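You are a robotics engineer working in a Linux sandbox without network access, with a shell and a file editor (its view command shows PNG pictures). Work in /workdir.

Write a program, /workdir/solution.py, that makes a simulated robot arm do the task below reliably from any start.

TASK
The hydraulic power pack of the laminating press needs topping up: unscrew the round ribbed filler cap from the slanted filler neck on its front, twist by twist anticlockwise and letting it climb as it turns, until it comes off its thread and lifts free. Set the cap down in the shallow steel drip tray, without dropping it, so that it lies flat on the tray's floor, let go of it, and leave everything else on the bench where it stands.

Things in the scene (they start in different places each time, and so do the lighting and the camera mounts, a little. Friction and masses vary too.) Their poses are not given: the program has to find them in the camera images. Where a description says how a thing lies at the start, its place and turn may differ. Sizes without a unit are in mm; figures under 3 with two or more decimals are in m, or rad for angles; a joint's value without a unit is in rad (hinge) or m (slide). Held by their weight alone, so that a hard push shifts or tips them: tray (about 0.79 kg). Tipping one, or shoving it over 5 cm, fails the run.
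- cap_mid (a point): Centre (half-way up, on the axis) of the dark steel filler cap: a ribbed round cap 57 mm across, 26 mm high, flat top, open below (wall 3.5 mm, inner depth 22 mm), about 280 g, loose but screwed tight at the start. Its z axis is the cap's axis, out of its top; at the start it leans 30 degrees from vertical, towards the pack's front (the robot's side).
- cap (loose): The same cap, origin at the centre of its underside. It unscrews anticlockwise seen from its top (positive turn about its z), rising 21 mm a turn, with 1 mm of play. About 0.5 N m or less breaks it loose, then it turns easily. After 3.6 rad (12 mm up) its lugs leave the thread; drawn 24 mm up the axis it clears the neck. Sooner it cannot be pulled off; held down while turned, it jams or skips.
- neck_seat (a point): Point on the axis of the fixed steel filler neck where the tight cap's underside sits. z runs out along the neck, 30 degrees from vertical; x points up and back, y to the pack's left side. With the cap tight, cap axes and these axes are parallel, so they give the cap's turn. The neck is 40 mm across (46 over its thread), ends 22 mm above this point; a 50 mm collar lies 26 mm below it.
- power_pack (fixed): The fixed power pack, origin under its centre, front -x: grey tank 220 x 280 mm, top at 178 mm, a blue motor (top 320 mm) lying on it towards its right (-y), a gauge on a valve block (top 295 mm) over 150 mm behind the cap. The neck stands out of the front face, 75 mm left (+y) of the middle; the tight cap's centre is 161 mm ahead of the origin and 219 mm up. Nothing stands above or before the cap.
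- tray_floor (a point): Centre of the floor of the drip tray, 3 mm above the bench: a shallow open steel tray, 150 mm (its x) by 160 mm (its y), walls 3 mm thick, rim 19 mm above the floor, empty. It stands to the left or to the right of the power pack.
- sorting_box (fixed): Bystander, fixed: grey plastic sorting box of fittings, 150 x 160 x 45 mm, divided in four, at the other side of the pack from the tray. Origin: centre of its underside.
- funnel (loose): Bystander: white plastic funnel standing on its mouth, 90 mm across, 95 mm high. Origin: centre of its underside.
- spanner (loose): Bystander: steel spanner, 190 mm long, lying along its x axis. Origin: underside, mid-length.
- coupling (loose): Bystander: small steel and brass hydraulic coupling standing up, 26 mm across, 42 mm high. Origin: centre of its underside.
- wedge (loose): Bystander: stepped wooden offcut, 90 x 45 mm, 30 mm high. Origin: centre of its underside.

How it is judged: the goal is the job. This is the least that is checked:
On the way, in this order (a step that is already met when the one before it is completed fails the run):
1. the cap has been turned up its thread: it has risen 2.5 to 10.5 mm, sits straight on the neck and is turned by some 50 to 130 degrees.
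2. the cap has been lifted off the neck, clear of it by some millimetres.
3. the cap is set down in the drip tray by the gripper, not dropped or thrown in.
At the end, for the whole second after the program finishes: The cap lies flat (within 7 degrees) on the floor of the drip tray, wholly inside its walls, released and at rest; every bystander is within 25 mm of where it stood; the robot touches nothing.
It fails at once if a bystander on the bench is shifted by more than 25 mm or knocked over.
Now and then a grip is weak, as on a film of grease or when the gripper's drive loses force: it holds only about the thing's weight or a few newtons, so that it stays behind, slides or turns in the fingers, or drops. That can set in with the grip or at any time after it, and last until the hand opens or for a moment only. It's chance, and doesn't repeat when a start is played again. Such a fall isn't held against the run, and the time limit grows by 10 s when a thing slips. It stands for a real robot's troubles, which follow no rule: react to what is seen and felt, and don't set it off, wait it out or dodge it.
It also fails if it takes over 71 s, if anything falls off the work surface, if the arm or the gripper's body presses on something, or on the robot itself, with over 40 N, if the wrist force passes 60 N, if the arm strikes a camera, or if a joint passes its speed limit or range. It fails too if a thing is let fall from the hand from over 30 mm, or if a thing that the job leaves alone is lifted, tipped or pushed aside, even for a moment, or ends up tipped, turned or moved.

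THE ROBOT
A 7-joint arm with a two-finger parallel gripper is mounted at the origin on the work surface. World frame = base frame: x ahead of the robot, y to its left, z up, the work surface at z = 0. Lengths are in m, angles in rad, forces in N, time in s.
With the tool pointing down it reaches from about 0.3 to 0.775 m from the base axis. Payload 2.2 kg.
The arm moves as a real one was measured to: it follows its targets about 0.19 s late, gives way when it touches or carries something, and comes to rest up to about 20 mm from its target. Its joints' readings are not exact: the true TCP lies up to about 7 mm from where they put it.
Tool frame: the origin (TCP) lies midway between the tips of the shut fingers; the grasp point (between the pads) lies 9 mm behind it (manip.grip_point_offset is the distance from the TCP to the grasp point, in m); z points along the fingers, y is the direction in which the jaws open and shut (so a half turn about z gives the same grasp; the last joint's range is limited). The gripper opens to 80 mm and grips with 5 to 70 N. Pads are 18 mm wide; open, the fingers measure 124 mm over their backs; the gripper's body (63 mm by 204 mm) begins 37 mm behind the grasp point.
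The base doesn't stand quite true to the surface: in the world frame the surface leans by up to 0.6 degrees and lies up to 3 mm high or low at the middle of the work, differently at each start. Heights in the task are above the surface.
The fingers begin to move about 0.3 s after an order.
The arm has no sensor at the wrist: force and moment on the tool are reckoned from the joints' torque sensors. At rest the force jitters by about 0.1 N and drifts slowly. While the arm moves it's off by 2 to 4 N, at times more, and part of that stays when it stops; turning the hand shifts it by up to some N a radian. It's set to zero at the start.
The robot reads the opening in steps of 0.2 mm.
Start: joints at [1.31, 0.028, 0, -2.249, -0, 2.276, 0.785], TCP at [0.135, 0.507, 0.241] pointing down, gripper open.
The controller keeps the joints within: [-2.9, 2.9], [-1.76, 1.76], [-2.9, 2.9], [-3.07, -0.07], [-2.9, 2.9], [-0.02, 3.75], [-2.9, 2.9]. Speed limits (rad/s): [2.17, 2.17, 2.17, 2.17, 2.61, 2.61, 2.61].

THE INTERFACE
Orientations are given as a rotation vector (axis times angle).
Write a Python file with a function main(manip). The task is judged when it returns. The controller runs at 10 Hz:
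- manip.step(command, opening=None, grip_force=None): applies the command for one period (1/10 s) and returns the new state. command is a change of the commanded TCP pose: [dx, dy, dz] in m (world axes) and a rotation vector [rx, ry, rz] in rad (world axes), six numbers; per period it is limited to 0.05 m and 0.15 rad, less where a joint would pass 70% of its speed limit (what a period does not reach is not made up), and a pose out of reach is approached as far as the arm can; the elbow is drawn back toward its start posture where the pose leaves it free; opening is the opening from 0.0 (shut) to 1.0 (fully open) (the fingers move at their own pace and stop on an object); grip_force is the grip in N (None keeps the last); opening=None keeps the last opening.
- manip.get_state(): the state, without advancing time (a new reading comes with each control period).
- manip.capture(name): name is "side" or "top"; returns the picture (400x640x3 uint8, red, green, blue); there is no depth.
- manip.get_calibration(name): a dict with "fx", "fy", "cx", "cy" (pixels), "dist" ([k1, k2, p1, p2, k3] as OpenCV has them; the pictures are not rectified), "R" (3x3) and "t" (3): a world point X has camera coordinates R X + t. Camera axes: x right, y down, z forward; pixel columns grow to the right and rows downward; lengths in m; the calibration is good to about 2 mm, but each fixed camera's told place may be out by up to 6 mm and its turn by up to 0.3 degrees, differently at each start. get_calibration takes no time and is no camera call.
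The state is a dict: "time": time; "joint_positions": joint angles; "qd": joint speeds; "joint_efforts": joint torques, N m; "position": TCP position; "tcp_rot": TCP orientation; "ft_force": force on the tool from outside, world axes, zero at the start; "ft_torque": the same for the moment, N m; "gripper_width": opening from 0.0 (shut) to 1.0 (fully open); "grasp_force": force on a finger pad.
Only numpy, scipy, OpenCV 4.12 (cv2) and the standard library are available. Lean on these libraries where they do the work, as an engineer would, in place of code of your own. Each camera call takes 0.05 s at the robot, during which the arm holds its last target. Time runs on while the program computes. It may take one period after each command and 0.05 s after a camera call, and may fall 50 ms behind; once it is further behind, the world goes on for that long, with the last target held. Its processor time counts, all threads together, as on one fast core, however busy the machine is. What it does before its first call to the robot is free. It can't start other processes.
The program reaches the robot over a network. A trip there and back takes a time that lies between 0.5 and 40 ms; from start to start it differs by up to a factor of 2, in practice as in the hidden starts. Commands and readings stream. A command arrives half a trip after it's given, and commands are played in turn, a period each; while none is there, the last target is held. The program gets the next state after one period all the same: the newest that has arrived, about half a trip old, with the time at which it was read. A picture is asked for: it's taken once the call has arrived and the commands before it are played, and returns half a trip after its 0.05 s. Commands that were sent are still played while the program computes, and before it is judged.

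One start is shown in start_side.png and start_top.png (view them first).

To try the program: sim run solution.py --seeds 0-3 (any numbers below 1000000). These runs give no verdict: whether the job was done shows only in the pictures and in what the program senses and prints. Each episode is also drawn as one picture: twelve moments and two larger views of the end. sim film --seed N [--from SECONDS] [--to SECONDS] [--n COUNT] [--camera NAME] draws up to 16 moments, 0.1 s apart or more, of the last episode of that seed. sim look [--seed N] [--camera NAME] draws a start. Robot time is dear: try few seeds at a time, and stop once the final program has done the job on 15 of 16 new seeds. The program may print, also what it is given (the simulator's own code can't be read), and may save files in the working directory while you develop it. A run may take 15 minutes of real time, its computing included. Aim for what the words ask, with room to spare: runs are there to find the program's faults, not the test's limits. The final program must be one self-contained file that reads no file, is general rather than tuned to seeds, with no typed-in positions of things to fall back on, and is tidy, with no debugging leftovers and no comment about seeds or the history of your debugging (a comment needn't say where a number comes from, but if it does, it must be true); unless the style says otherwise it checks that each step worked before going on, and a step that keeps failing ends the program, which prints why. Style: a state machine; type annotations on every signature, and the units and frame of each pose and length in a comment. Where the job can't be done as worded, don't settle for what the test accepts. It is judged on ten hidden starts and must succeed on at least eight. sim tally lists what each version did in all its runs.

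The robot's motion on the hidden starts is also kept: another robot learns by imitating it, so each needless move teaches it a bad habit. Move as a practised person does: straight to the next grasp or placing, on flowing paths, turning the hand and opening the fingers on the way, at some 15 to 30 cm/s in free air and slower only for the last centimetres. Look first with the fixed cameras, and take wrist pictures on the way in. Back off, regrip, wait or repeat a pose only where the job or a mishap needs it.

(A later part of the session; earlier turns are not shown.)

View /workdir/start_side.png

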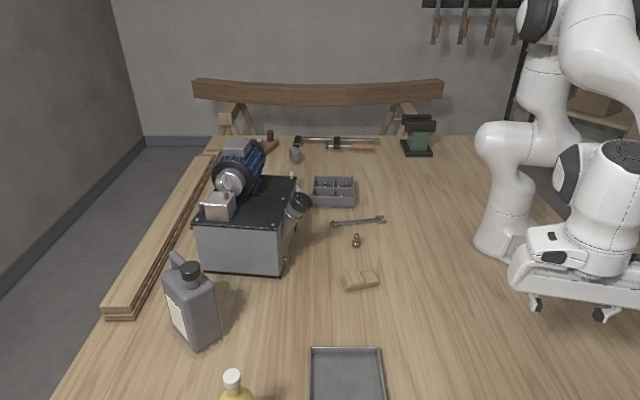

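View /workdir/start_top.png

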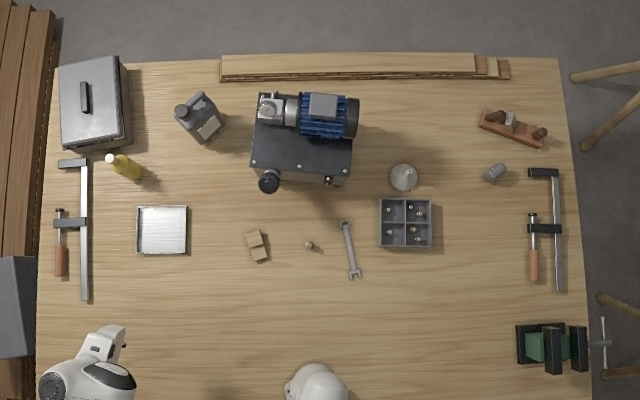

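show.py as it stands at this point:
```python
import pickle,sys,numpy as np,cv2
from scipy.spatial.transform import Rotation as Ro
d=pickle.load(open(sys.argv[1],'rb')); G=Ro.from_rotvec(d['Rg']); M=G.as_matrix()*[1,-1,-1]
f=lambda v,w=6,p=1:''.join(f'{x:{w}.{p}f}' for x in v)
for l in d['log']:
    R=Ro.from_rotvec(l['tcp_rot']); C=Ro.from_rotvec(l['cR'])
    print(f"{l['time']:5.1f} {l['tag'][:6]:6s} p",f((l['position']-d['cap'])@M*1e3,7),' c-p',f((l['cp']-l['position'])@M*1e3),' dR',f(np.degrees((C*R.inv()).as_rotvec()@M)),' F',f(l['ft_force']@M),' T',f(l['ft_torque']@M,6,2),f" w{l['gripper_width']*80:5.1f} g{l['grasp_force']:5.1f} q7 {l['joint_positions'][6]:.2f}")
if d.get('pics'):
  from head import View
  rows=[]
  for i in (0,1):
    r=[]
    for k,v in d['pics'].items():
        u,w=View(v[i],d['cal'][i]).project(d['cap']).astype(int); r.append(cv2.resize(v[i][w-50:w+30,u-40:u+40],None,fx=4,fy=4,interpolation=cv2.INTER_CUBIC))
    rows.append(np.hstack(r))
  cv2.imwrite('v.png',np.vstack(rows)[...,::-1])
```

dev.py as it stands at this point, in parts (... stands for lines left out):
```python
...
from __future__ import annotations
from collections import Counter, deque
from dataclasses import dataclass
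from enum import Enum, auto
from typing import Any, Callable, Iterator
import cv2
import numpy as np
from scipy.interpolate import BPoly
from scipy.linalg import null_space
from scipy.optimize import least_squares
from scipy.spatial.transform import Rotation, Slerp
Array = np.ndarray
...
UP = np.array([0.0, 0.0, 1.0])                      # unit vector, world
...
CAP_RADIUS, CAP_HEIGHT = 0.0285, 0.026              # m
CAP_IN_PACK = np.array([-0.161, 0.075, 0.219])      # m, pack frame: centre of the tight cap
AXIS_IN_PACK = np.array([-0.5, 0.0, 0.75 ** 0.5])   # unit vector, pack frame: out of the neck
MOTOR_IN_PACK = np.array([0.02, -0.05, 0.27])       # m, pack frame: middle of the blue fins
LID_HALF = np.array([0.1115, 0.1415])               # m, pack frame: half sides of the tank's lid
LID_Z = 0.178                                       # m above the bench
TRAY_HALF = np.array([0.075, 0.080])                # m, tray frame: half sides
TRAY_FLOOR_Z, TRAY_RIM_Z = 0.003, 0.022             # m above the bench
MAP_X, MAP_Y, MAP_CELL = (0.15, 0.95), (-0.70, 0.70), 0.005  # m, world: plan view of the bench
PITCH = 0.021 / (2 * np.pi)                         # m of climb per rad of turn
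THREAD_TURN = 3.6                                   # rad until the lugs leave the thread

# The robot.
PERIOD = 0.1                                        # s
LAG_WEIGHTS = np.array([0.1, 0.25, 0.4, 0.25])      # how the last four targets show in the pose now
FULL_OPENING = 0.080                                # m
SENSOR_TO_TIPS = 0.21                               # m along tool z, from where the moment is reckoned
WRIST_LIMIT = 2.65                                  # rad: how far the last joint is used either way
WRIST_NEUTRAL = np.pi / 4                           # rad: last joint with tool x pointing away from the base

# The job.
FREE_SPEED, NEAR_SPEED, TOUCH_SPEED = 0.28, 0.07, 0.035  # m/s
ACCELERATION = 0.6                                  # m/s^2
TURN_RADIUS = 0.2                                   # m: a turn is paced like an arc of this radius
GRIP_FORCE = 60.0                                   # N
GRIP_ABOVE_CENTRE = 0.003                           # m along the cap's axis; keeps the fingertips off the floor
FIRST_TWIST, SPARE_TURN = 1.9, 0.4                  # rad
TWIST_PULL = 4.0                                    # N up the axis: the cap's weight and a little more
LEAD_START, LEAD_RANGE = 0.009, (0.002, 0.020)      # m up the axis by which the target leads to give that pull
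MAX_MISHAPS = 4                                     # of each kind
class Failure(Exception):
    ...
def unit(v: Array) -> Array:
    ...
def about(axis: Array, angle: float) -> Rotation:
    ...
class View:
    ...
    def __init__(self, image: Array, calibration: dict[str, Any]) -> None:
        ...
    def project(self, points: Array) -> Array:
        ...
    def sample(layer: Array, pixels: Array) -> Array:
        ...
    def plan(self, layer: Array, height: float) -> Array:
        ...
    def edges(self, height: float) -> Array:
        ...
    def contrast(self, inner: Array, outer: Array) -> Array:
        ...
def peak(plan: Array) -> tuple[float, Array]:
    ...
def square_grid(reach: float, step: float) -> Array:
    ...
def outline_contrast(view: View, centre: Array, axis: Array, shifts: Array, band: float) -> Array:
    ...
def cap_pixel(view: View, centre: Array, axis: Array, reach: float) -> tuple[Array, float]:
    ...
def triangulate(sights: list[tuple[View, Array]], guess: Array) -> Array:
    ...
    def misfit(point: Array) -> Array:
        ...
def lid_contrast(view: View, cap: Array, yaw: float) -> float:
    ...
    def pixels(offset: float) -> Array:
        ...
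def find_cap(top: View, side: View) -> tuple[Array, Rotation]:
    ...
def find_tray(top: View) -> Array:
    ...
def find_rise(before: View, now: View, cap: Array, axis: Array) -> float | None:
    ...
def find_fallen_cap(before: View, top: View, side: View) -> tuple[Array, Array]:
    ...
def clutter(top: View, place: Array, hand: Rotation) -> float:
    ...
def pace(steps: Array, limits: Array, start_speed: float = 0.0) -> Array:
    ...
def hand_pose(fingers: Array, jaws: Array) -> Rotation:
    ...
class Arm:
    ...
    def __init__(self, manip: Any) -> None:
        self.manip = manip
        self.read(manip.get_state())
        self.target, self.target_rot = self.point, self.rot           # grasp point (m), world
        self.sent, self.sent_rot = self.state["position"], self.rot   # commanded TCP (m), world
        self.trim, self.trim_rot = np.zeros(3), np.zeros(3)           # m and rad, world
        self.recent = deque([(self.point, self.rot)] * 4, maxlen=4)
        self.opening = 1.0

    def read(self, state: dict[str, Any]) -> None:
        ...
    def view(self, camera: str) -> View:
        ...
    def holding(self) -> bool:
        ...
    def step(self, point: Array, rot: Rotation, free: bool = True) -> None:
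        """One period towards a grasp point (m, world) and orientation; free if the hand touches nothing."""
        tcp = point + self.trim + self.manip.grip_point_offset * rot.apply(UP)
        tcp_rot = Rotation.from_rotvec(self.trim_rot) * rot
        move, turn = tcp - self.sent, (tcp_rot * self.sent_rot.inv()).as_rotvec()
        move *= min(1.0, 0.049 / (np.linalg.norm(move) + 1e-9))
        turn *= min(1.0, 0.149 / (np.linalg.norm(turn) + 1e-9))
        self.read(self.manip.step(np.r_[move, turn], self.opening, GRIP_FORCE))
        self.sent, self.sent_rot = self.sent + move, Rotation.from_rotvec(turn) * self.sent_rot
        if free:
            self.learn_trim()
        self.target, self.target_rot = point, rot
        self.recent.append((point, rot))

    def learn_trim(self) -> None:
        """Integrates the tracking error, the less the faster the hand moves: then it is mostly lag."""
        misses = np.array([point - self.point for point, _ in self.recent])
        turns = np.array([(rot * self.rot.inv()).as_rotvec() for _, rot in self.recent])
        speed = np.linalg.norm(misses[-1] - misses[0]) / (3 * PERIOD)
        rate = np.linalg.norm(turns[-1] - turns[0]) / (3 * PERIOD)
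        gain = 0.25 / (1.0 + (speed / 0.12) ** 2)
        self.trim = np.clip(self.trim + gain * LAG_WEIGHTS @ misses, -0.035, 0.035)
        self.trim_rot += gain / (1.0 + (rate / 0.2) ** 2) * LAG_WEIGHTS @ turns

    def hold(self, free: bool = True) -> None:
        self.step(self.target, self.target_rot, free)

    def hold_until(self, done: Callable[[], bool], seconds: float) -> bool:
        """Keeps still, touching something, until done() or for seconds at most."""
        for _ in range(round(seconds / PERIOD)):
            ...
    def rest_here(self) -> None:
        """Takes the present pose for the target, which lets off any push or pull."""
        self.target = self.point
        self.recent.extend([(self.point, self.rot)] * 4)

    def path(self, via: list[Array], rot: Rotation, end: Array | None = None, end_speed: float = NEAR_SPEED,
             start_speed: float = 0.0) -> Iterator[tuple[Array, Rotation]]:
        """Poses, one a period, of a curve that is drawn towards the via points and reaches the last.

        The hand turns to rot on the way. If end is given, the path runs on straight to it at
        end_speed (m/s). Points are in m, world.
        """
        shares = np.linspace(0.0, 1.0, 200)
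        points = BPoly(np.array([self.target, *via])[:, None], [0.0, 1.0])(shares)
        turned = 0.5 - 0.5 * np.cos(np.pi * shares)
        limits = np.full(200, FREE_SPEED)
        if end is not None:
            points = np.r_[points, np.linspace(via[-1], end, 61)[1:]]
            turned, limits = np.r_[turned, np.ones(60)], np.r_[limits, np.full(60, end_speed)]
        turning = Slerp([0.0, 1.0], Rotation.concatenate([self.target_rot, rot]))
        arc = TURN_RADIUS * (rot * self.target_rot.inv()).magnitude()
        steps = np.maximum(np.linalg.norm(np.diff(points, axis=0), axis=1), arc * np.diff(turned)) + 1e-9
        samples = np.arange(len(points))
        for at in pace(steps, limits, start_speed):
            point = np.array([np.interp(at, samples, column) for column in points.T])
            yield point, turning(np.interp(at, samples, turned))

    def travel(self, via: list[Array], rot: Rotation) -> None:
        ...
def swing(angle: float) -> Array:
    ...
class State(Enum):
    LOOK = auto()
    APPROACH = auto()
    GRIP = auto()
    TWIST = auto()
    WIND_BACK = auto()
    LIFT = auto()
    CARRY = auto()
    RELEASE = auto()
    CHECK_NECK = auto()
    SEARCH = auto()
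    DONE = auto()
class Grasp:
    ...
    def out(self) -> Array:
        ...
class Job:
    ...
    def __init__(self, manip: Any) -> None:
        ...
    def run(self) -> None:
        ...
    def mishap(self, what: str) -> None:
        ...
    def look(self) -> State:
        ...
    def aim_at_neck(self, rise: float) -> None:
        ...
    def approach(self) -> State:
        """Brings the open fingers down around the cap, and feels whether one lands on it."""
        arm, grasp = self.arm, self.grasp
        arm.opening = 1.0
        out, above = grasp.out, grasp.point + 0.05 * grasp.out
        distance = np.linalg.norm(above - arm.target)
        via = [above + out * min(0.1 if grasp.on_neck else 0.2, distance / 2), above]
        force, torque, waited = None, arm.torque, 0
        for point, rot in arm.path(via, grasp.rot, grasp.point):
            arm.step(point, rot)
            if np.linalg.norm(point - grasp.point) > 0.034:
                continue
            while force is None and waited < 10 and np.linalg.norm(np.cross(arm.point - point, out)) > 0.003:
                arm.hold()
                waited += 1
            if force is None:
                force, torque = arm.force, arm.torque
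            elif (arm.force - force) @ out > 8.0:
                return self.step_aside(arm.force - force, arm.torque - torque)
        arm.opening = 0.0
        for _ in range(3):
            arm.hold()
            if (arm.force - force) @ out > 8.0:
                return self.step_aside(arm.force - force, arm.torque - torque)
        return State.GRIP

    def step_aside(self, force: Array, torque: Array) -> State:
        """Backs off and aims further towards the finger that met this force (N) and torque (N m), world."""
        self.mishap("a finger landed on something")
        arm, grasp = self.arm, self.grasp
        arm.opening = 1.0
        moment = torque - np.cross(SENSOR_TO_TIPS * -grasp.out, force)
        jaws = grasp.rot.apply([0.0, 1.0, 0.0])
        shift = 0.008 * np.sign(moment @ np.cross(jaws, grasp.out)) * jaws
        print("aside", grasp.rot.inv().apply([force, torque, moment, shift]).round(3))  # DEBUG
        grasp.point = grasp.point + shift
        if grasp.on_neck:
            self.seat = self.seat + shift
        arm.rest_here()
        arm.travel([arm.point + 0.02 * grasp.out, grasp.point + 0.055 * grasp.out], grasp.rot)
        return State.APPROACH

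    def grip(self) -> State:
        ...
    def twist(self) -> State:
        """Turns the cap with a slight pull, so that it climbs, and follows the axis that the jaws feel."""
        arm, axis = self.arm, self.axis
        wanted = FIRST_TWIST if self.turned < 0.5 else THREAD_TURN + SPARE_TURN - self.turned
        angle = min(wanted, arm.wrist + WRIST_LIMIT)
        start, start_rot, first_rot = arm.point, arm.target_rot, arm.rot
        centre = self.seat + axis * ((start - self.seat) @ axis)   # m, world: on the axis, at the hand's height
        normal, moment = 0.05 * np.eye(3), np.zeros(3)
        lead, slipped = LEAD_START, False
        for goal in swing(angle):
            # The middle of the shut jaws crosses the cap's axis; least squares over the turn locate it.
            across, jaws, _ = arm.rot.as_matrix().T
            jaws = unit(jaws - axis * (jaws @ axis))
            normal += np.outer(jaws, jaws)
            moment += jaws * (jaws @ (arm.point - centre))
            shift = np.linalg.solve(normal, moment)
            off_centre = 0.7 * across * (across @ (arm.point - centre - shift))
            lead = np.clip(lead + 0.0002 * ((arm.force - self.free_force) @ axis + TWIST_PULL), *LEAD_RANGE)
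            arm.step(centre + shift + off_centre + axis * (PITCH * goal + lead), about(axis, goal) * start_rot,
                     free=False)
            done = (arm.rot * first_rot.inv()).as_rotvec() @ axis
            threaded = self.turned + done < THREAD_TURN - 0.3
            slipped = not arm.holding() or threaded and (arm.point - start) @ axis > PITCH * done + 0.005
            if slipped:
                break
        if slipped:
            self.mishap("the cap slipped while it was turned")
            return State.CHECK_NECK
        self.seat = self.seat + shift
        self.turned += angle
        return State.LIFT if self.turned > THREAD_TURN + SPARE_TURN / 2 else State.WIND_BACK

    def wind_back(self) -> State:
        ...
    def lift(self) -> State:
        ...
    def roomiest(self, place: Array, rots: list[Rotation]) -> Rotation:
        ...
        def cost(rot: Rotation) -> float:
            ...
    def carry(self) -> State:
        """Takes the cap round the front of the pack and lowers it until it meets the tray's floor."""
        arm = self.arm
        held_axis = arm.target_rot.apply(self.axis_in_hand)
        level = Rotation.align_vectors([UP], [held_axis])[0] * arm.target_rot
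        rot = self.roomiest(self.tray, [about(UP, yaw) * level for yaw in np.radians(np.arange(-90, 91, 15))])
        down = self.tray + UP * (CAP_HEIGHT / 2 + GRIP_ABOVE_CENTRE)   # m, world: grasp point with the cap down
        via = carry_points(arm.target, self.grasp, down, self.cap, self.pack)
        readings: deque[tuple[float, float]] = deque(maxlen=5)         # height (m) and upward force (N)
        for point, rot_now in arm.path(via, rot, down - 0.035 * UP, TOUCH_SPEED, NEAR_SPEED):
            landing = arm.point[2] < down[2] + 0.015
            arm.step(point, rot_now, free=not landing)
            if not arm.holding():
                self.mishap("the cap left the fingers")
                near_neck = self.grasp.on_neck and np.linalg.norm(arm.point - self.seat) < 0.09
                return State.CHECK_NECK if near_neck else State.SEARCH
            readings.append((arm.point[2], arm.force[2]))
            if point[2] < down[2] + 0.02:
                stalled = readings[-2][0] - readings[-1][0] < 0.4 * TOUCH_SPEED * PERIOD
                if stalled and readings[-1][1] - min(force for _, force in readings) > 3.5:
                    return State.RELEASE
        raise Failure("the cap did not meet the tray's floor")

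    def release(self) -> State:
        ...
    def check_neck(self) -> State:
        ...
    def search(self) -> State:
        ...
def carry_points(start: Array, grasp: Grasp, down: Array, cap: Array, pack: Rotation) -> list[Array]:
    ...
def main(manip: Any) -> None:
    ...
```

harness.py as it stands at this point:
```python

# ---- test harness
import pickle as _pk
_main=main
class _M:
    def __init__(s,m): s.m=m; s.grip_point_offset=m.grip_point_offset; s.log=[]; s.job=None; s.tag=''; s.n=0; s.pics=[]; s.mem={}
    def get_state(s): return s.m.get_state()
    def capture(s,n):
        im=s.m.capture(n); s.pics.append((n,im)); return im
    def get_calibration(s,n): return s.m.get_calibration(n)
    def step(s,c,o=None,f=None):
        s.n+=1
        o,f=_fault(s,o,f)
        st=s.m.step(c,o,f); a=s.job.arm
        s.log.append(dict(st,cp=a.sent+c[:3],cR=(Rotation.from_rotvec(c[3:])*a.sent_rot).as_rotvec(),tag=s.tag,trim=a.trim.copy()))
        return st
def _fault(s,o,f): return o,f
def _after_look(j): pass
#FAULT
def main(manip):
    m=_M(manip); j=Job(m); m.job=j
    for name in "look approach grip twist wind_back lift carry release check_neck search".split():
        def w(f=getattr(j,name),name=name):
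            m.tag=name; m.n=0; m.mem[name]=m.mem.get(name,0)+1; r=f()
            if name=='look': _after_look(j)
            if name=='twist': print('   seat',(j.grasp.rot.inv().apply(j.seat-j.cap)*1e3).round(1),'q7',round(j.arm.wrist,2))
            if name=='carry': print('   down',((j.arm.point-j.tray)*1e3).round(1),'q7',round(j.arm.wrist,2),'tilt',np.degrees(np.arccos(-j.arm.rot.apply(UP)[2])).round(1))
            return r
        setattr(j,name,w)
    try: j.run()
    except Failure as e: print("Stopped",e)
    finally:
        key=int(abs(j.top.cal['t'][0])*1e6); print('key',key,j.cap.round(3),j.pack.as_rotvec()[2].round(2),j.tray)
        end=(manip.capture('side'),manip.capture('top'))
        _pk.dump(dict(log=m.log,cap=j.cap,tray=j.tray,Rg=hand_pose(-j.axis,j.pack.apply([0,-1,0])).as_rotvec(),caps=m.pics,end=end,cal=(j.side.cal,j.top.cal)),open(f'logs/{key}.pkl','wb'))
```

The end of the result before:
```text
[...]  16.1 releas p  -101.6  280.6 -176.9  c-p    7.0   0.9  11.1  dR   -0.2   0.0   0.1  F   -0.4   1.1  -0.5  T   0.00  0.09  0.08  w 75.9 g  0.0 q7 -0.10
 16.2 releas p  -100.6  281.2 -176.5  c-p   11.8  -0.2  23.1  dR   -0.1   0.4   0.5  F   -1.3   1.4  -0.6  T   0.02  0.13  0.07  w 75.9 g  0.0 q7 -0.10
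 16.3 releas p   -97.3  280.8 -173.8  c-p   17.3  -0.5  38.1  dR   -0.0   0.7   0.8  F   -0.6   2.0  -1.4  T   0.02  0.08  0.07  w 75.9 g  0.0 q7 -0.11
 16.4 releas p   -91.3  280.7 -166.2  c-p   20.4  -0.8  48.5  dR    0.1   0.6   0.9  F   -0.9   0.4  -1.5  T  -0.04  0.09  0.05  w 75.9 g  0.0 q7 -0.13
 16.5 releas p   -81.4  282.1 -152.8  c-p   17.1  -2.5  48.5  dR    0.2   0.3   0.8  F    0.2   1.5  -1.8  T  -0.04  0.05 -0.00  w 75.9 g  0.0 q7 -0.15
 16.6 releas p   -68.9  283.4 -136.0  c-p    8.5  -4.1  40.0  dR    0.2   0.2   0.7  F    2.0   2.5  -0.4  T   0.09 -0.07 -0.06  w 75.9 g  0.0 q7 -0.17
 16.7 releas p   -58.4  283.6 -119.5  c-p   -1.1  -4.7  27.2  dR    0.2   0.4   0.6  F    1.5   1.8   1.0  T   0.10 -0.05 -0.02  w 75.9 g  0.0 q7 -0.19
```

```bash
cd /workdir; cat > lag.py <<'E'
import pickle,glob,numpy as np
from scipy.optimize import nnls
for f in glob.glob('logs/*.pkl'):
    L=pickle.load(open(f,'rb'))['log']
    c=np.diff([l['cp'] for l in L],axis=0);p=np.diff([l['position'] for l in L],axis=0)
    idx=[i for i in range(8,len(c)) if L[i]['tag'] in('approach','carry','release')]
    A=np.concatenate([np.stack([c[i-k] for k in range(7)],1) for i in idx]);b=np.concatenate([p[i] for i in idx])
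    w,r=nnls(A,b);print(w.round(2),w.sum().round(2),(w@np.arange(7)).round(2),r/np.sqrt(len(b)))
E
python3 lag.py; for k in 19315 32743; do python3 show.py logs/$k.pkl | grep appro | tail -n 18| cut -c1-100; done
```

```text
[0.   0.23 0.38 0.32 0.07 0.   0.  ] 1.0 2.25 0.001421258936911842
[0.   0.21 0.38 0.36 0.04 0.   0.  ] 1.0 2.22 0.0013687894549575836
[0.   0.2  0.39 0.35 0.06 0.   0.  ] 1.0 2.27 0.0015250156285985896
  2.6 approa p   -26.8    8.4  100.9  c-p   20.3  -9.0 -38.9  dR   -2.3  -2.2 -10.8  F    9.7  -6.2 
  2.8 approa p   -18.5   -1.8   85.3  c-p   14.1   0.1 -35.5  dR   -0.9  -1.0  -6.4  F    8.4  -7.9 
  2.9 approa p   -13.6   -7.1   69.5  c-p    9.6   6.1 -27.6  dR    0.1  -0.3  -3.0  F    9.1  -9.2 
  3.0 approa p   -11.5   -8.1   55.4  c-p    8.1   8.0 -21.0  dR    0.5  -0.4  -1.5  F   10.3  -7.3 
  3.0 approa p   -10.5   -6.7   44.3  c-p    8.4   7.8 -17.5  dR    0.6  -0.6  -1.0  F   10.2  -6.7 
  3.1 approa p    -9.5   -4.8   35.9  c-p    8.9   7.0  -9.6  dR    0.7  -0.7  -1.0  F    9.7  -7.7 
  3.2 approa p    -8.1   -3.1   29.7  c-p    9.4   6.2  -3.8  dR    0.8  -0.9  -1.0  F   10.4  -8.0 
  3.4 approa p    -6.2   -1.6   26.4  c-p    9.2   5.3  -0.7  dR    0.8  -1.2  -1.0  F    9.7  -8.1 
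  3.5 approa p    -3.8   -0.3   25.4  c-p    8.3   4.4   0.2  dR    0.8  -1.2  -1.0  F    9.0  -8.2 
  3.5 approa p    -1.7    0.6   25.6  c-p    7.0   3.5  -0.1  dR    0.8  -1.2  -1.0  F    8.3  -7.6 
  3.6 approa p     0.0    1.1   26.1  c-p    5.8   2.9  -7.5  dR    0.8  -1.1  -1.0  F    8.1  -8.0 
  3.8 approa p     1.2    1.0   25.6  c-p    4.6   2.7 -14.2  dR    0.9  -0.7  -1.0  F    7.8  -7.6 
  3.9 approa p     1.4    0.3   22.3  c-p    4.0   3.2 -18.3  dR    1.0  -0.3  -0.9  F    8.5  -8.6 
  4.0 approa p     1.0   -0.7   16.4  c-p    4.2   4.1 -20.0  dR    1.1  -0.1  -0.8  F    7.9  -8.2 
  4.0 approa p     0.4   -1.6    8.9  c-p    4.7   5.1 -16.5  dR    1.2  -0.0  -0.8  F    7.6  -7.1 
  4.2 approa p    -0.2   -1.7    1.2  c-p    5.2   5.4  -9.4  dR    1.1  -0.2  -0.7  F    8.4  -6.9 
  4.2 approa p    -0.5   -0.8   -4.8  c-p    5.5   4.9  -3.7  dR    1.1  -0.4  -0.6  F    9.6  -7.1 
  4.3 approa p    -0.2    0.3   -8.1  c-p    5.4   4.0  -0.2  dR    1.0  -0.7  -0.6  F    8.3  -7.7 
  2.9 approa p   -33.2   12.6  102.6  c-p   25.5 -11.0 -39.7  dR   -2.5  -2.2  -9.9  F   -3.2  -2.9 
  3.0 approa p   -22.1    2.0   87.1  c-p   17.0  -2.1 -36.7  dR   -1.1  -1.1  -5.9  F   -2.2  -3.3 
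  3.1 approa p   -15.4   -3.4   70.8  c-p   10.8   3.8 -28.4  dR   -0.1  -0.5  -2.8  F   -1.8  -4.1 
  3.2 approa p   -12.7   -4.4   55.8  c-p    8.8   5.5 -21.0  dR    0.2  -0.6  -1.4  F   -1.0  -3.2 
  3.3 approa p   -11.6   -3.3   44.0  c-p    9.1   5.1 -16.7  dR    0.3  -0.8  -1.0  F   -1.3  -3.2 
  3.4 approa p   -10.5   -1.7   35.3  c-p    9.8   4.1  -8.4  dR    0.4  -1.0  -0.9  F   -0.2  -2.5 
  3.5 approa p    -9.0   -0.6   29.3  c-p   10.2   3.3  -2.6  dR    0.4  -1.2  -1.0  F   -0.5  -2.7 
  3.6 approa p    -6.8    0.1   26.5  c-p    9.9   2.7   0.1  dR    0.4  -1.3  -1.0  F   -0.3  -2.9 
  3.7 approa p    -4.2    0.6   26.0  c-p    8.9   2.2   0.5  dR    0.5  -1.4  -1.0  F   -0.2  -3.4 
  3.8 approa p    -1.8    0.8   26.5  c-p    7.5   1.8  -0.1  dR    0.5  -1.3  -1.0  F   -0.6  -3.1 
  3.9 approa p    -0.1    0.7   27.1  c-p    6.2   1.7  -8.0  dR    0.5  -1.2  -0.9  F   -0.6  -2.9 
  4.0 approa p     1.0    0.5   26.5  c-p    5.1   1.8 -14.7  dR    0.6  -0.9  -0.9  F   -0.6  -2.6 
  4.1 approa p     1.2   -0.1   22.9  c-p    4.7   2.2 -18.7  dR    0.7  -0.6  -0.9  F    0.6  -2.7 
  4.2 approa p     0.6   -0.8   16.6  c-p    5.0   2.9 -20.2  dR    0.8  -0.4  -0.8  F   -0.6  -3.6 
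  4.3 approa p    -0.2   -0.9    8.8  c-p    5.7   3.2 -16.5  dR    0.8  -0.4  -0.7  F   -0.2  -2.7 
  4.4 approa p    -0.8   -0.3    1.0  c-p    6.4   2.8  -9.2  dR    0.8  -0.6  -0.6  F    0.6  -2.0 
  4.5 approa p    -0.9    0.6   -5.0  c-p    6.7   1.9  -3.4  dR    0.7  -0.8  -0.6  F    0.9  -0.6 
  4.6 approa p    -0.4    1.3   -8.2  c-p    6.4   1.1  -0.0  dR    0.7  -0.9  -0.6  F    0.7  -0.2
```

```bash
cd /workdir; python3 - <<'E'
s=open('dev.py').read()
def rep(a,b):
    global s
    assert s.count(a)==1,a
    s=s.replace(a,b)
rep("np.array([0.1, 0.25, 0.4, 0.25])      # how the last four targets show in the pose now","np.array([0.06, 0.34, 0.38, 0.22])    # how the four commands before the last show in the pose")
rep("""        self.recent = deque([(self.point, self.rot)] * 4, maxlen=4)
""","""        self.recent = deque([(self.sent, self.sent_rot)] * 4, maxlen=4)
""")
rep("""        self.recent.append((point, rot))
""","""        self.recent.append((self.sent, self.sent_rot))
""")
a=s.index('        """Integrates the tracking'); b=s.index('    def hold(self')
s=s[:a]+'''        """Moves the trim towards the miss that lag does not explain, warily while the hand is fast."""
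        misses = np.array([tcp - self.state["position"] for tcp, _ in self.recent])
        turns = np.array([(rot * self.rot.inv()).as_rotvec() for _, rot in self.recent])
        speed = np.linalg.norm(misses[-1] - misses[0]) / (3 * PERIOD)
        rate = np.linalg.norm(turns[-1] - turns[0]) / (3 * PERIOD)
        gain = 0.7 / (1.0 + (speed / 0.17) ** 4)
        self.trim += gain * (np.clip(LAG_WEIGHTS @ misses, -0.035, 0.035) - self.trim)
        self.trim_rot += 0.5 * gain / (1.0 + (rate / 0.2) ** 2) * (LAG_WEIGHTS @ turns - self.trim_rot)

'''+s[b:]
rep("""        self.target = self.point
        self.recent.extend([(self.point, self.rot)] * 4)
""","""        self.target = self.point
""")
rep("np.full(60, end_speed)]","end_speed * np.clip(np.linspace(1.8, 0.2, 60), 1.0, None)]")
rep("""runs on straight to it at
        end_speed""","""runs on straight to it, slowing to
        end_speed""")
rep("grasp.point + 0.05 * grasp.out\n        dist","grasp.point + 0.07 * grasp.out\n        dist")
rep("min(0.1 if grasp.on_neck else 0.2, distance / 2)","min(0.08 if grasp.on_neck else 0.2, distance / 2)")
rep("> 0.034:","> 0.030:")
rep("out)) > 0.003:","out)) > 0.0035:")
rep("grasp.point + 0.055 * grasp.out], grasp.rot)","grasp.point + 0.07 * grasp.out], grasp.rot)")
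rep("axis * (PITCH * goal + lead), about","axis * (PITCH * goal + lead * min(1.0, 0.2 + goal / 0.2)), about")
rep("""        readings: deque[tuple[float, float]] = deque(maxlen=5)         # height (m) and upward force (N)
""","""        readings: deque[tuple[float, float]] = deque(maxlen=8)         # height (m) and upward force (N)
""")
rep("""                if stalled and readings[-1][1] - min(force for _, force in readings) > 3.5:
""","""                push = readings[-1][1] - np.median([force for _, force in readings][:4])
                if stalled and push > (4.0 if arm.point[2] < down[2] + 0.008 else 8.0):
""")
open('dev.py','w').write(s)
E
cat dev.py harness.py > t.py; sim run t.py --seeds 3-6 | grep -v drawn
```

```text
seed 3: ran (17.91 s, 0.15 s of it while the program computed)
  peaks (forces smoothed over 0.04 s; joint_speed as a share of its limit): {'wrist_N': 19.43, 'joint_speed': 0.49}
  printed:
      0.0 s  LOOK
    cap [0.76, 0.57] lid 0.63 -0.008 [-2.2  7.8  0. ]
    tray 0.83
      0.0 s  APPROACH
      4.0 s  GRIP
      4.3 s  TWIST
       seat [ 0.4 -8.5 -3. ] q7 -0.33
      6.2 s  WIND_BACK
      8.8 s  GRIP
      9.1 s  TWIST
       seat [ 0.5 -7.  -3. ] q7 -0.56
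     11.1 s  LIFT
     11.7 s  CARRY
       down [ 1.4 -1.4 16.7] q7 -1.81 tilt 0.9
     15.2 s  RELEASE
    key 8510 [0.471 0.086 0.218] 0.05 [ 0.46  -0.395  0.003]
seed 4: ran (17.27 s, 0.12 s of it while the program computed)
  peaks (forces smoothed over 0.04 s; joint_speed as a share of its limit): {'wrist_N': 10.68, 'joint_speed': 0.58}
  printed:
      0.0 s  LOOK
    cap [0.65, 0.32] lid 0.49 0.036 [4.7 8.2 0. ]
    tray 0.83
      0.0 s  APPROACH
      4.2 s  GRIP
      4.5 s  TWIST
       seat [ 5.  -6.6 -3. ] q7 -0.04
      6.3 s  WIND_BACK
      8.9 s  GRIP
      9.2 s  TWIST
       seat [ 3.6 -6.8 -3. ] q7 -0.24
     11.2 s  LIFT
     11.8 s  CARRY
       down [ 1.4  0.9 18.4] q7 -0.2 tilt 0.2
     14.6 s  RELEASE
    key 8564 [0.564 0.055 0.218] -0.25 [0.58  0.35  0.003]
seed 5: ran (18.12 s, 0.17 s of it while the program computed)
  peaks (forces smoothed over 0.04 s; joint_speed as a share of its limit): {'wrist_N': 7.64, 'joint_speed': 0.65}
  printed:
      0.0 s  LOOK
    cap [0.74, 0.43] lid 0.51 0.04 [-0.6  2.   0. ]
    tray 0.81
      0.0 s  APPROACH
      3.9 s  GRIP
      4.2 s  TWIST
       seat [ 2.4 -6.9 -3. ] q7 0.1
      6.1 s  WIND_BACK
      8.7 s  GRIP
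      9.0 s  TWIST
       seat [ 1.6 -7.6 -3. ] q7 -0.11
     11.0 s  LIFT
     11.5 s  CARRY
       down [ 1.6 -0.7 12.6] q7 -1.22 tilt 0.6
     15.4 s  RELEASE
    key 12952 [0.57  0.211 0.219] -0.11 [ 0.485 -0.35   0.003]
seed 6: ran (17.92 s, 0.27 s of it while the program computed)
  peaks (forces smoothed over 0.04 s; joint_speed as a share of its limit): {'wrist_N': 10.19, 'joint_speed': 0.48}
  printed:
      0.0 s  LOOK
    cap [0.57, 0.7] lid 0.53 -0.012 [-0.8 -1.5  0. ]
    tray 0.85
      0.0 s  APPROACH
      4.4 s  GRIP
      4.7 s  TWIST
       seat [ 5.1 -8.  -3. ] q7 -0.62
      6.6 s  WIND_BACK
      9.2 s  GRIP
      9.5 s  TWIST
       seat [ 5.7 -5.9 -3. ] q7 -0.87
     11.5 s  LIFT
     12.1 s  CARRY
       down [ 2.4 -1.6 19.8] q7 -2.18 tilt 1.0
     15.2 s  RELEASE
    key 32366 [ 0.484 -0.027  0.219] -0.08 [ 0.325 -0.4    0.003]
4 run
```

```bash
cd /workdir; python3 - <<'E'
s=open('harness.py').read()
s=s.replace("        return st\n","""        if s.tag=='approach' and s.mem['approach']==1 and not hasattr(s,'way') and np.linalg.norm(a.target-s.job.grasp.point)<0.062:
            s.way=(s.m.capture('top'),st,len(s.log))
        return st
""")
s=s.replace("end=end,","end=end,way=getattr(m,'way',None),seat=j.seat,").replace("if name=='twist': print","if name=='twist': m.mem.setdefault('seats',[]).append(j.seat.copy()); print").replace("seat=j.seat,","seats=m.mem.get('seats'),")
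open('harness.py','w').write(s)
E
cat > mk.py <<'E'
import sys
F=dict(
none='',
land='def _after_look(j):\n    j.seat=j.seat+j.pack.apply([0,-0.012,0]); j.aim_at_neck(0.0)\n',
land2='def _after_look(j):\n    j.seat=j.seat+j.pack.apply([0,0.017,0]); j.aim_at_neck(0.0)\n',
weak1='def _fault(s,o,f): return o,(5.0 if s.tag=="twist" and s.mem["twist"]==1 else f)\n',
weak2='def _fault(s,o,f): return o,(5.0 if s.tag in("twist","lift") and s.mem["twist"]==2 else f)\n',
skip='def _fault(s,o,f): return (0.75 if s.tag=="twist" and s.mem["twist"]==1 and 3<s.n<8 else o),f\n',
under='def _after_look(j):\n    j.turned=0.0\n    import types\n    w=j.wind_back\ndef _fault(s,o,f):\n    if s.tag=="wind_back" and s.mem["wind_back"]==1 and s.n==10: s.job.turned+=1.0\n    return o,f\n',
stay='def _fault(s,o,f): return (0.76 if s.tag in("twist",) and s.mem["twist"]==2 and s.n>=19 or s.tag=="lift" and s.mem["lift"]==1 else o),f\n',
)
for n in (4,8,14,20,26): F[f'drop{n}']=f'def _fault(s,o,f): return (0.8 if s.tag=="carry" and s.mem["carry"]==1 and s.n>={n} else o),f\n'
open('t.py','w').write(open('solution.py' if len(sys.argv)>2 else 'dev.py').read()+open('harness.py').read().replace('#FAULT',F[sys.argv[1]]))
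E
r(){ python3 mk.py $1; echo "=== $1"; sim run t.py --seeds $2 | grep -v '^1 run\|    cap \[\|    tray'; }; r land 7; r weak1 8; r under 9; r drop8 10; r drop14 11
```

```text
=== land
seed 7: ran (19.92 s, 0.09 s of it while the program computed)
  peaks (forces smoothed over 0.04 s; joint_speed as a share of its limit): {'wrist_N': 18.09, 'joint_speed': 0.54}
  printed:
      0.0 s  LOOK
      0.0 s  APPROACH
      3.8 s  mishap: a finger landed on something
    aside [[-8.1620e+00  3.5800e+00 -1.6312e+01]
     [-9.7000e-02 -1.6120e+00 -2.7300e-01]
     [ 6.5500e-01  1.0200e-01 -2.7300e-01]
     [-0.0000e+00 -8.0000e-03 -0.0000e+00]]
      4.4 s  APPROACH
      6.3 s  GRIP
      6.6 s  TWIST
       seat [ 3.3 -7.6 -3. ] q7 -0.23
      8.5 s  WIND_BACK
     11.1 s  GRIP
     11.4 s  TWIST
       seat [ 3.4 -6.6 -3. ] q7 -0.43
     13.4 s  LIFT
     14.0 s  CARRY
       down [ 1.3  2.3 22.2] q7 0.33 tilt 0.4
     17.2 s  RELEASE
    key 13395 [0.54  0.039 0.219] -0.16 [0.435 0.48  0.003]
seed 7 drawn, picture: /workdir/pics/film_25_7.png
=== weak1
seed 8: ran (18.21 s, 0.18 s of it while the program computed)
  peaks (forces smoothed over 0.04 s; joint_speed as a share of its limit): {'wrist_N': 9.25, 'joint_speed': 0.52}
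  printed:
      0.0 s  LOOK
      0.0 s  APPROACH
      4.4 s  GRIP
      4.7 s  TWIST
       seat [ 7.9 -6.5 -3. ] q7 -1.52
      6.6 s  WIND_BACK
      9.2 s  GRIP
      9.5 s  TWIST
       seat [ 6.5 -5.3 -3. ] q7 -1.67
     11.5 s  LIFT
     12.1 s  CARRY
       down [ 1.8 -2.2 21.2] q7 -1.73 tilt 0.6
     15.5 s  RELEASE
    key 46092 [ 0.525 -0.007  0.22 ] 0.17 [ 0.43  -0.495  0.003]
seed 8 drawn, picture: /workdir/pics/film_26_8.png
=== under
seed 9: ran (18.73 s, 0.11 s of it while the program computed)
  peaks (forces smoothed over 0.04 s; joint_speed as a share of its limit): {'wrist_N': 24.09, 'joint_speed': 0.5}
  printed:
      0.0 s  LOOK
      0.0 s  APPROACH
      4.2 s  GRIP
      4.5 s  TWIST
       seat [ 2.1  0.2 -3. ] q7 -1.16
      6.4 s  WIND_BACK
      9.0 s  GRIP
      9.3 s  TWIST
       seat [ 1.5  1.5 -3. ] q7 -0.47
     10.6 s  LIFT
     10.9 s  mishap: the cap does not lift
     11.0 s  TWIST
       seat [ 1.7 -1.8 -3. ] q7 -1.55
     12.4 s  LIFT
     12.9 s  CARRY
       down [ 2.1 -0.5 15.7] q7 -1.47 tilt 0.9
     16.0 s  RELEASE
    key 787 [0.518 0.048 0.217] 0.18 [ 0.435 -0.32   0.003]
seed 9 drawn, picture: /workdir/pics/film_27_9.png
=== drop8
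seed 10: ran (24.87 s, 0.23 s of it while the program computed)
  peaks (forces smoothed over 0.04 s; joint_speed as a share of its limit): {'wrist_N': 12.3, 'joint_speed': 0.61}
  printed:
      0.0 s  LOOK
      0.0 s  APPROACH
      4.0 s  GRIP
      4.3 s  TWIST
       seat [ 2.3 -6.3 -3. ] q7 0.09
      6.2 s  WIND_BACK
      8.8 s  GRIP
      9.1 s  TWIST
       seat [ 1.6 -7.1 -3. ] q7 -0.11
     11.1 s  LIFT
     11.7 s  CARRY
     12.8 s  mishap: the cap left the fingers
       down [ -23.5 -169.1  277.9] q7 -0.01 tilt 15.0
     12.8 s  SEARCH
    fallen [0.44  0.334 0.012] [0. 0. 1.] [0.4, 0.67]
     15.1 s  APPROACH
     18.5 s  GRIP
     18.8 s  LIFT
     19.5 s  CARRY
       down [ 1.5  2.  17.9] q7 0.23 tilt 0.2
     22.1 s  RELEASE
    key 40411 [0.562 0.123 0.218] -0.21 [0.52  0.49  0.003]
seed 10 drawn, picture: /workdir/pics/film_28_10.png
=== drop14
seed 11: ran (17.33 s, 0.17 s of it while the program computed)
  peaks (forces smoothed over 0.04 s; joint_speed as a share of its limit): {'wrist_N': 7.22, 'joint_speed': 0.53}
  printed:
      0.0 s  LOOK
      0.0 s  APPROACH
      4.2 s  GRIP
      4.5 s  TWIST
       seat [-1.1 -7.6 -3. ] q7 -0.11
      6.4 s  WIND_BACK
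      9.0 s  GRIP
      9.3 s  TWIST
       seat [-2.3 -8.2 -3. ] q7 -0.32
     11.3 s  LIFT
     11.9 s  CARRY
     13.6 s  mishap: the cap left the fingers
       down [  8.5 -95.8 214.1] q7 0.03 tilt 7.4
     13.6 s  SEARCH
    fallen [ 0.534 -0.019  0.028] [1. 0. 0.] [0.58, 0.24]
    Stopped the cap stands on its edge
    key 3919 [ 0.514 -0.013  0.219] -0.28 [0.38  0.43  0.003]
seed 11 drawn, picture: /workdir/pics/film_29_11.png
```

View /workdir/pics/film_29_11.png

View /workdir/pics/film_28_10.png

```bash
cd /workdir; cat > way.py <<'E'
from dev import *
import pickle,glob
T=[]
for f in sorted(glob.glob('logs/*.pkl')):
    d=pickle.load(open(f,'rb'))
    if not d.get('way'): continue
    im,st,n=d['way'];v=View(im,d['cal'][1]);L=d['log']
    p=(L[n-1]['position']*.3+L[n]['position']*.7);R=Rotation.from_rotvec(L[n]['tcp_rot'])
    big=cv2.resize(im,None,fx=5,fy=5,interpolation=cv2.INTER_CUBIC)
    P=[[0,y,0] for y in(-.04,.04)]+[[x,y,z] for x in(-.02,0,.02) for y in(-.102,.102) for z in(-.046,-.11)]
    for q in v.project(p+R.apply(P)): cv2.circle(big,tuple(((q+.5)*5).astype(int)),2,(255,0,0),-1)
    u,w=(v.project(p)*5).astype(int);T.append(big[w-160:w+240,u-310:u+310]);print(f)
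while len(T)%3:T.append(T[0]*0)
cv2.imwrite('v.png',np.vstack([np.hstack(T[i:i+3]) for i in range(0,len(T),3)])[...,::-1])
E
python3 way.py
```

View /workdir/v.png

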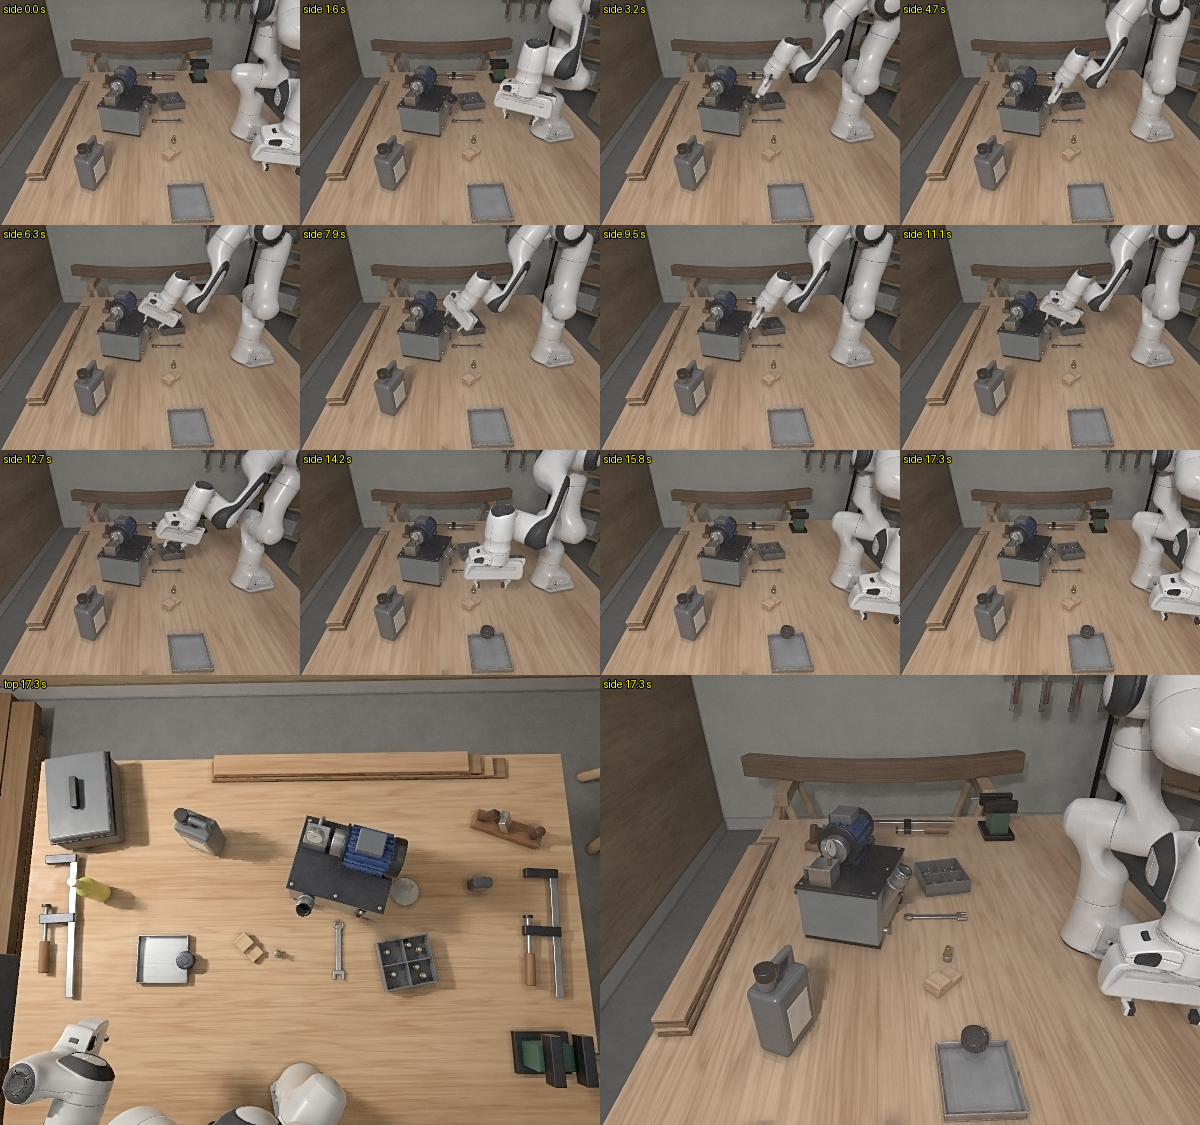

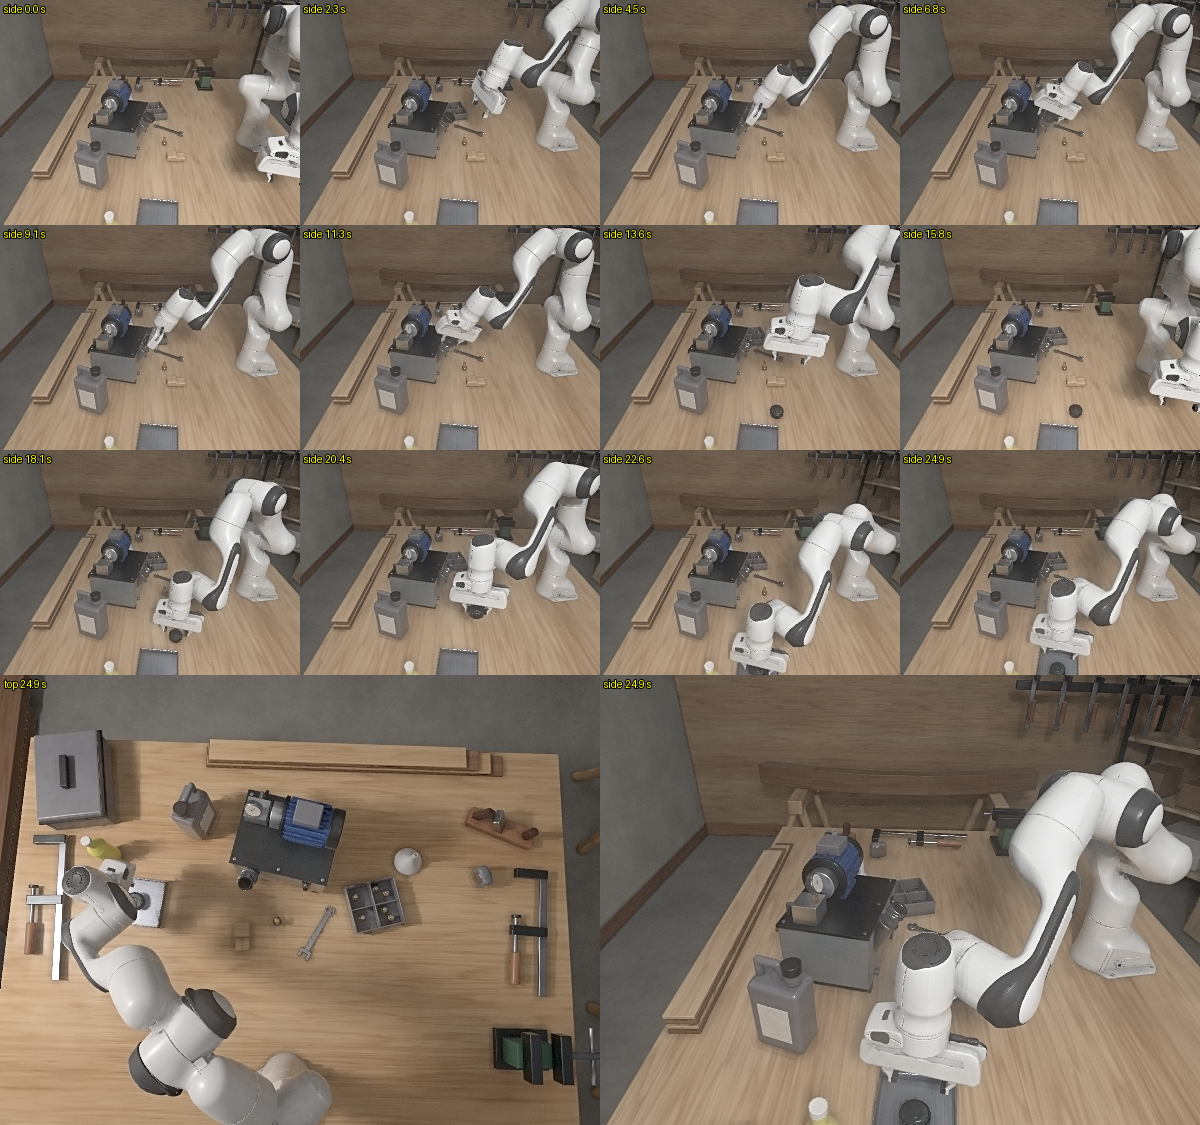

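```text
logs/13395.pkl
logs/3919.pkl
logs/40411.pkl
logs/46092.pkl
logs/787.pkl
```

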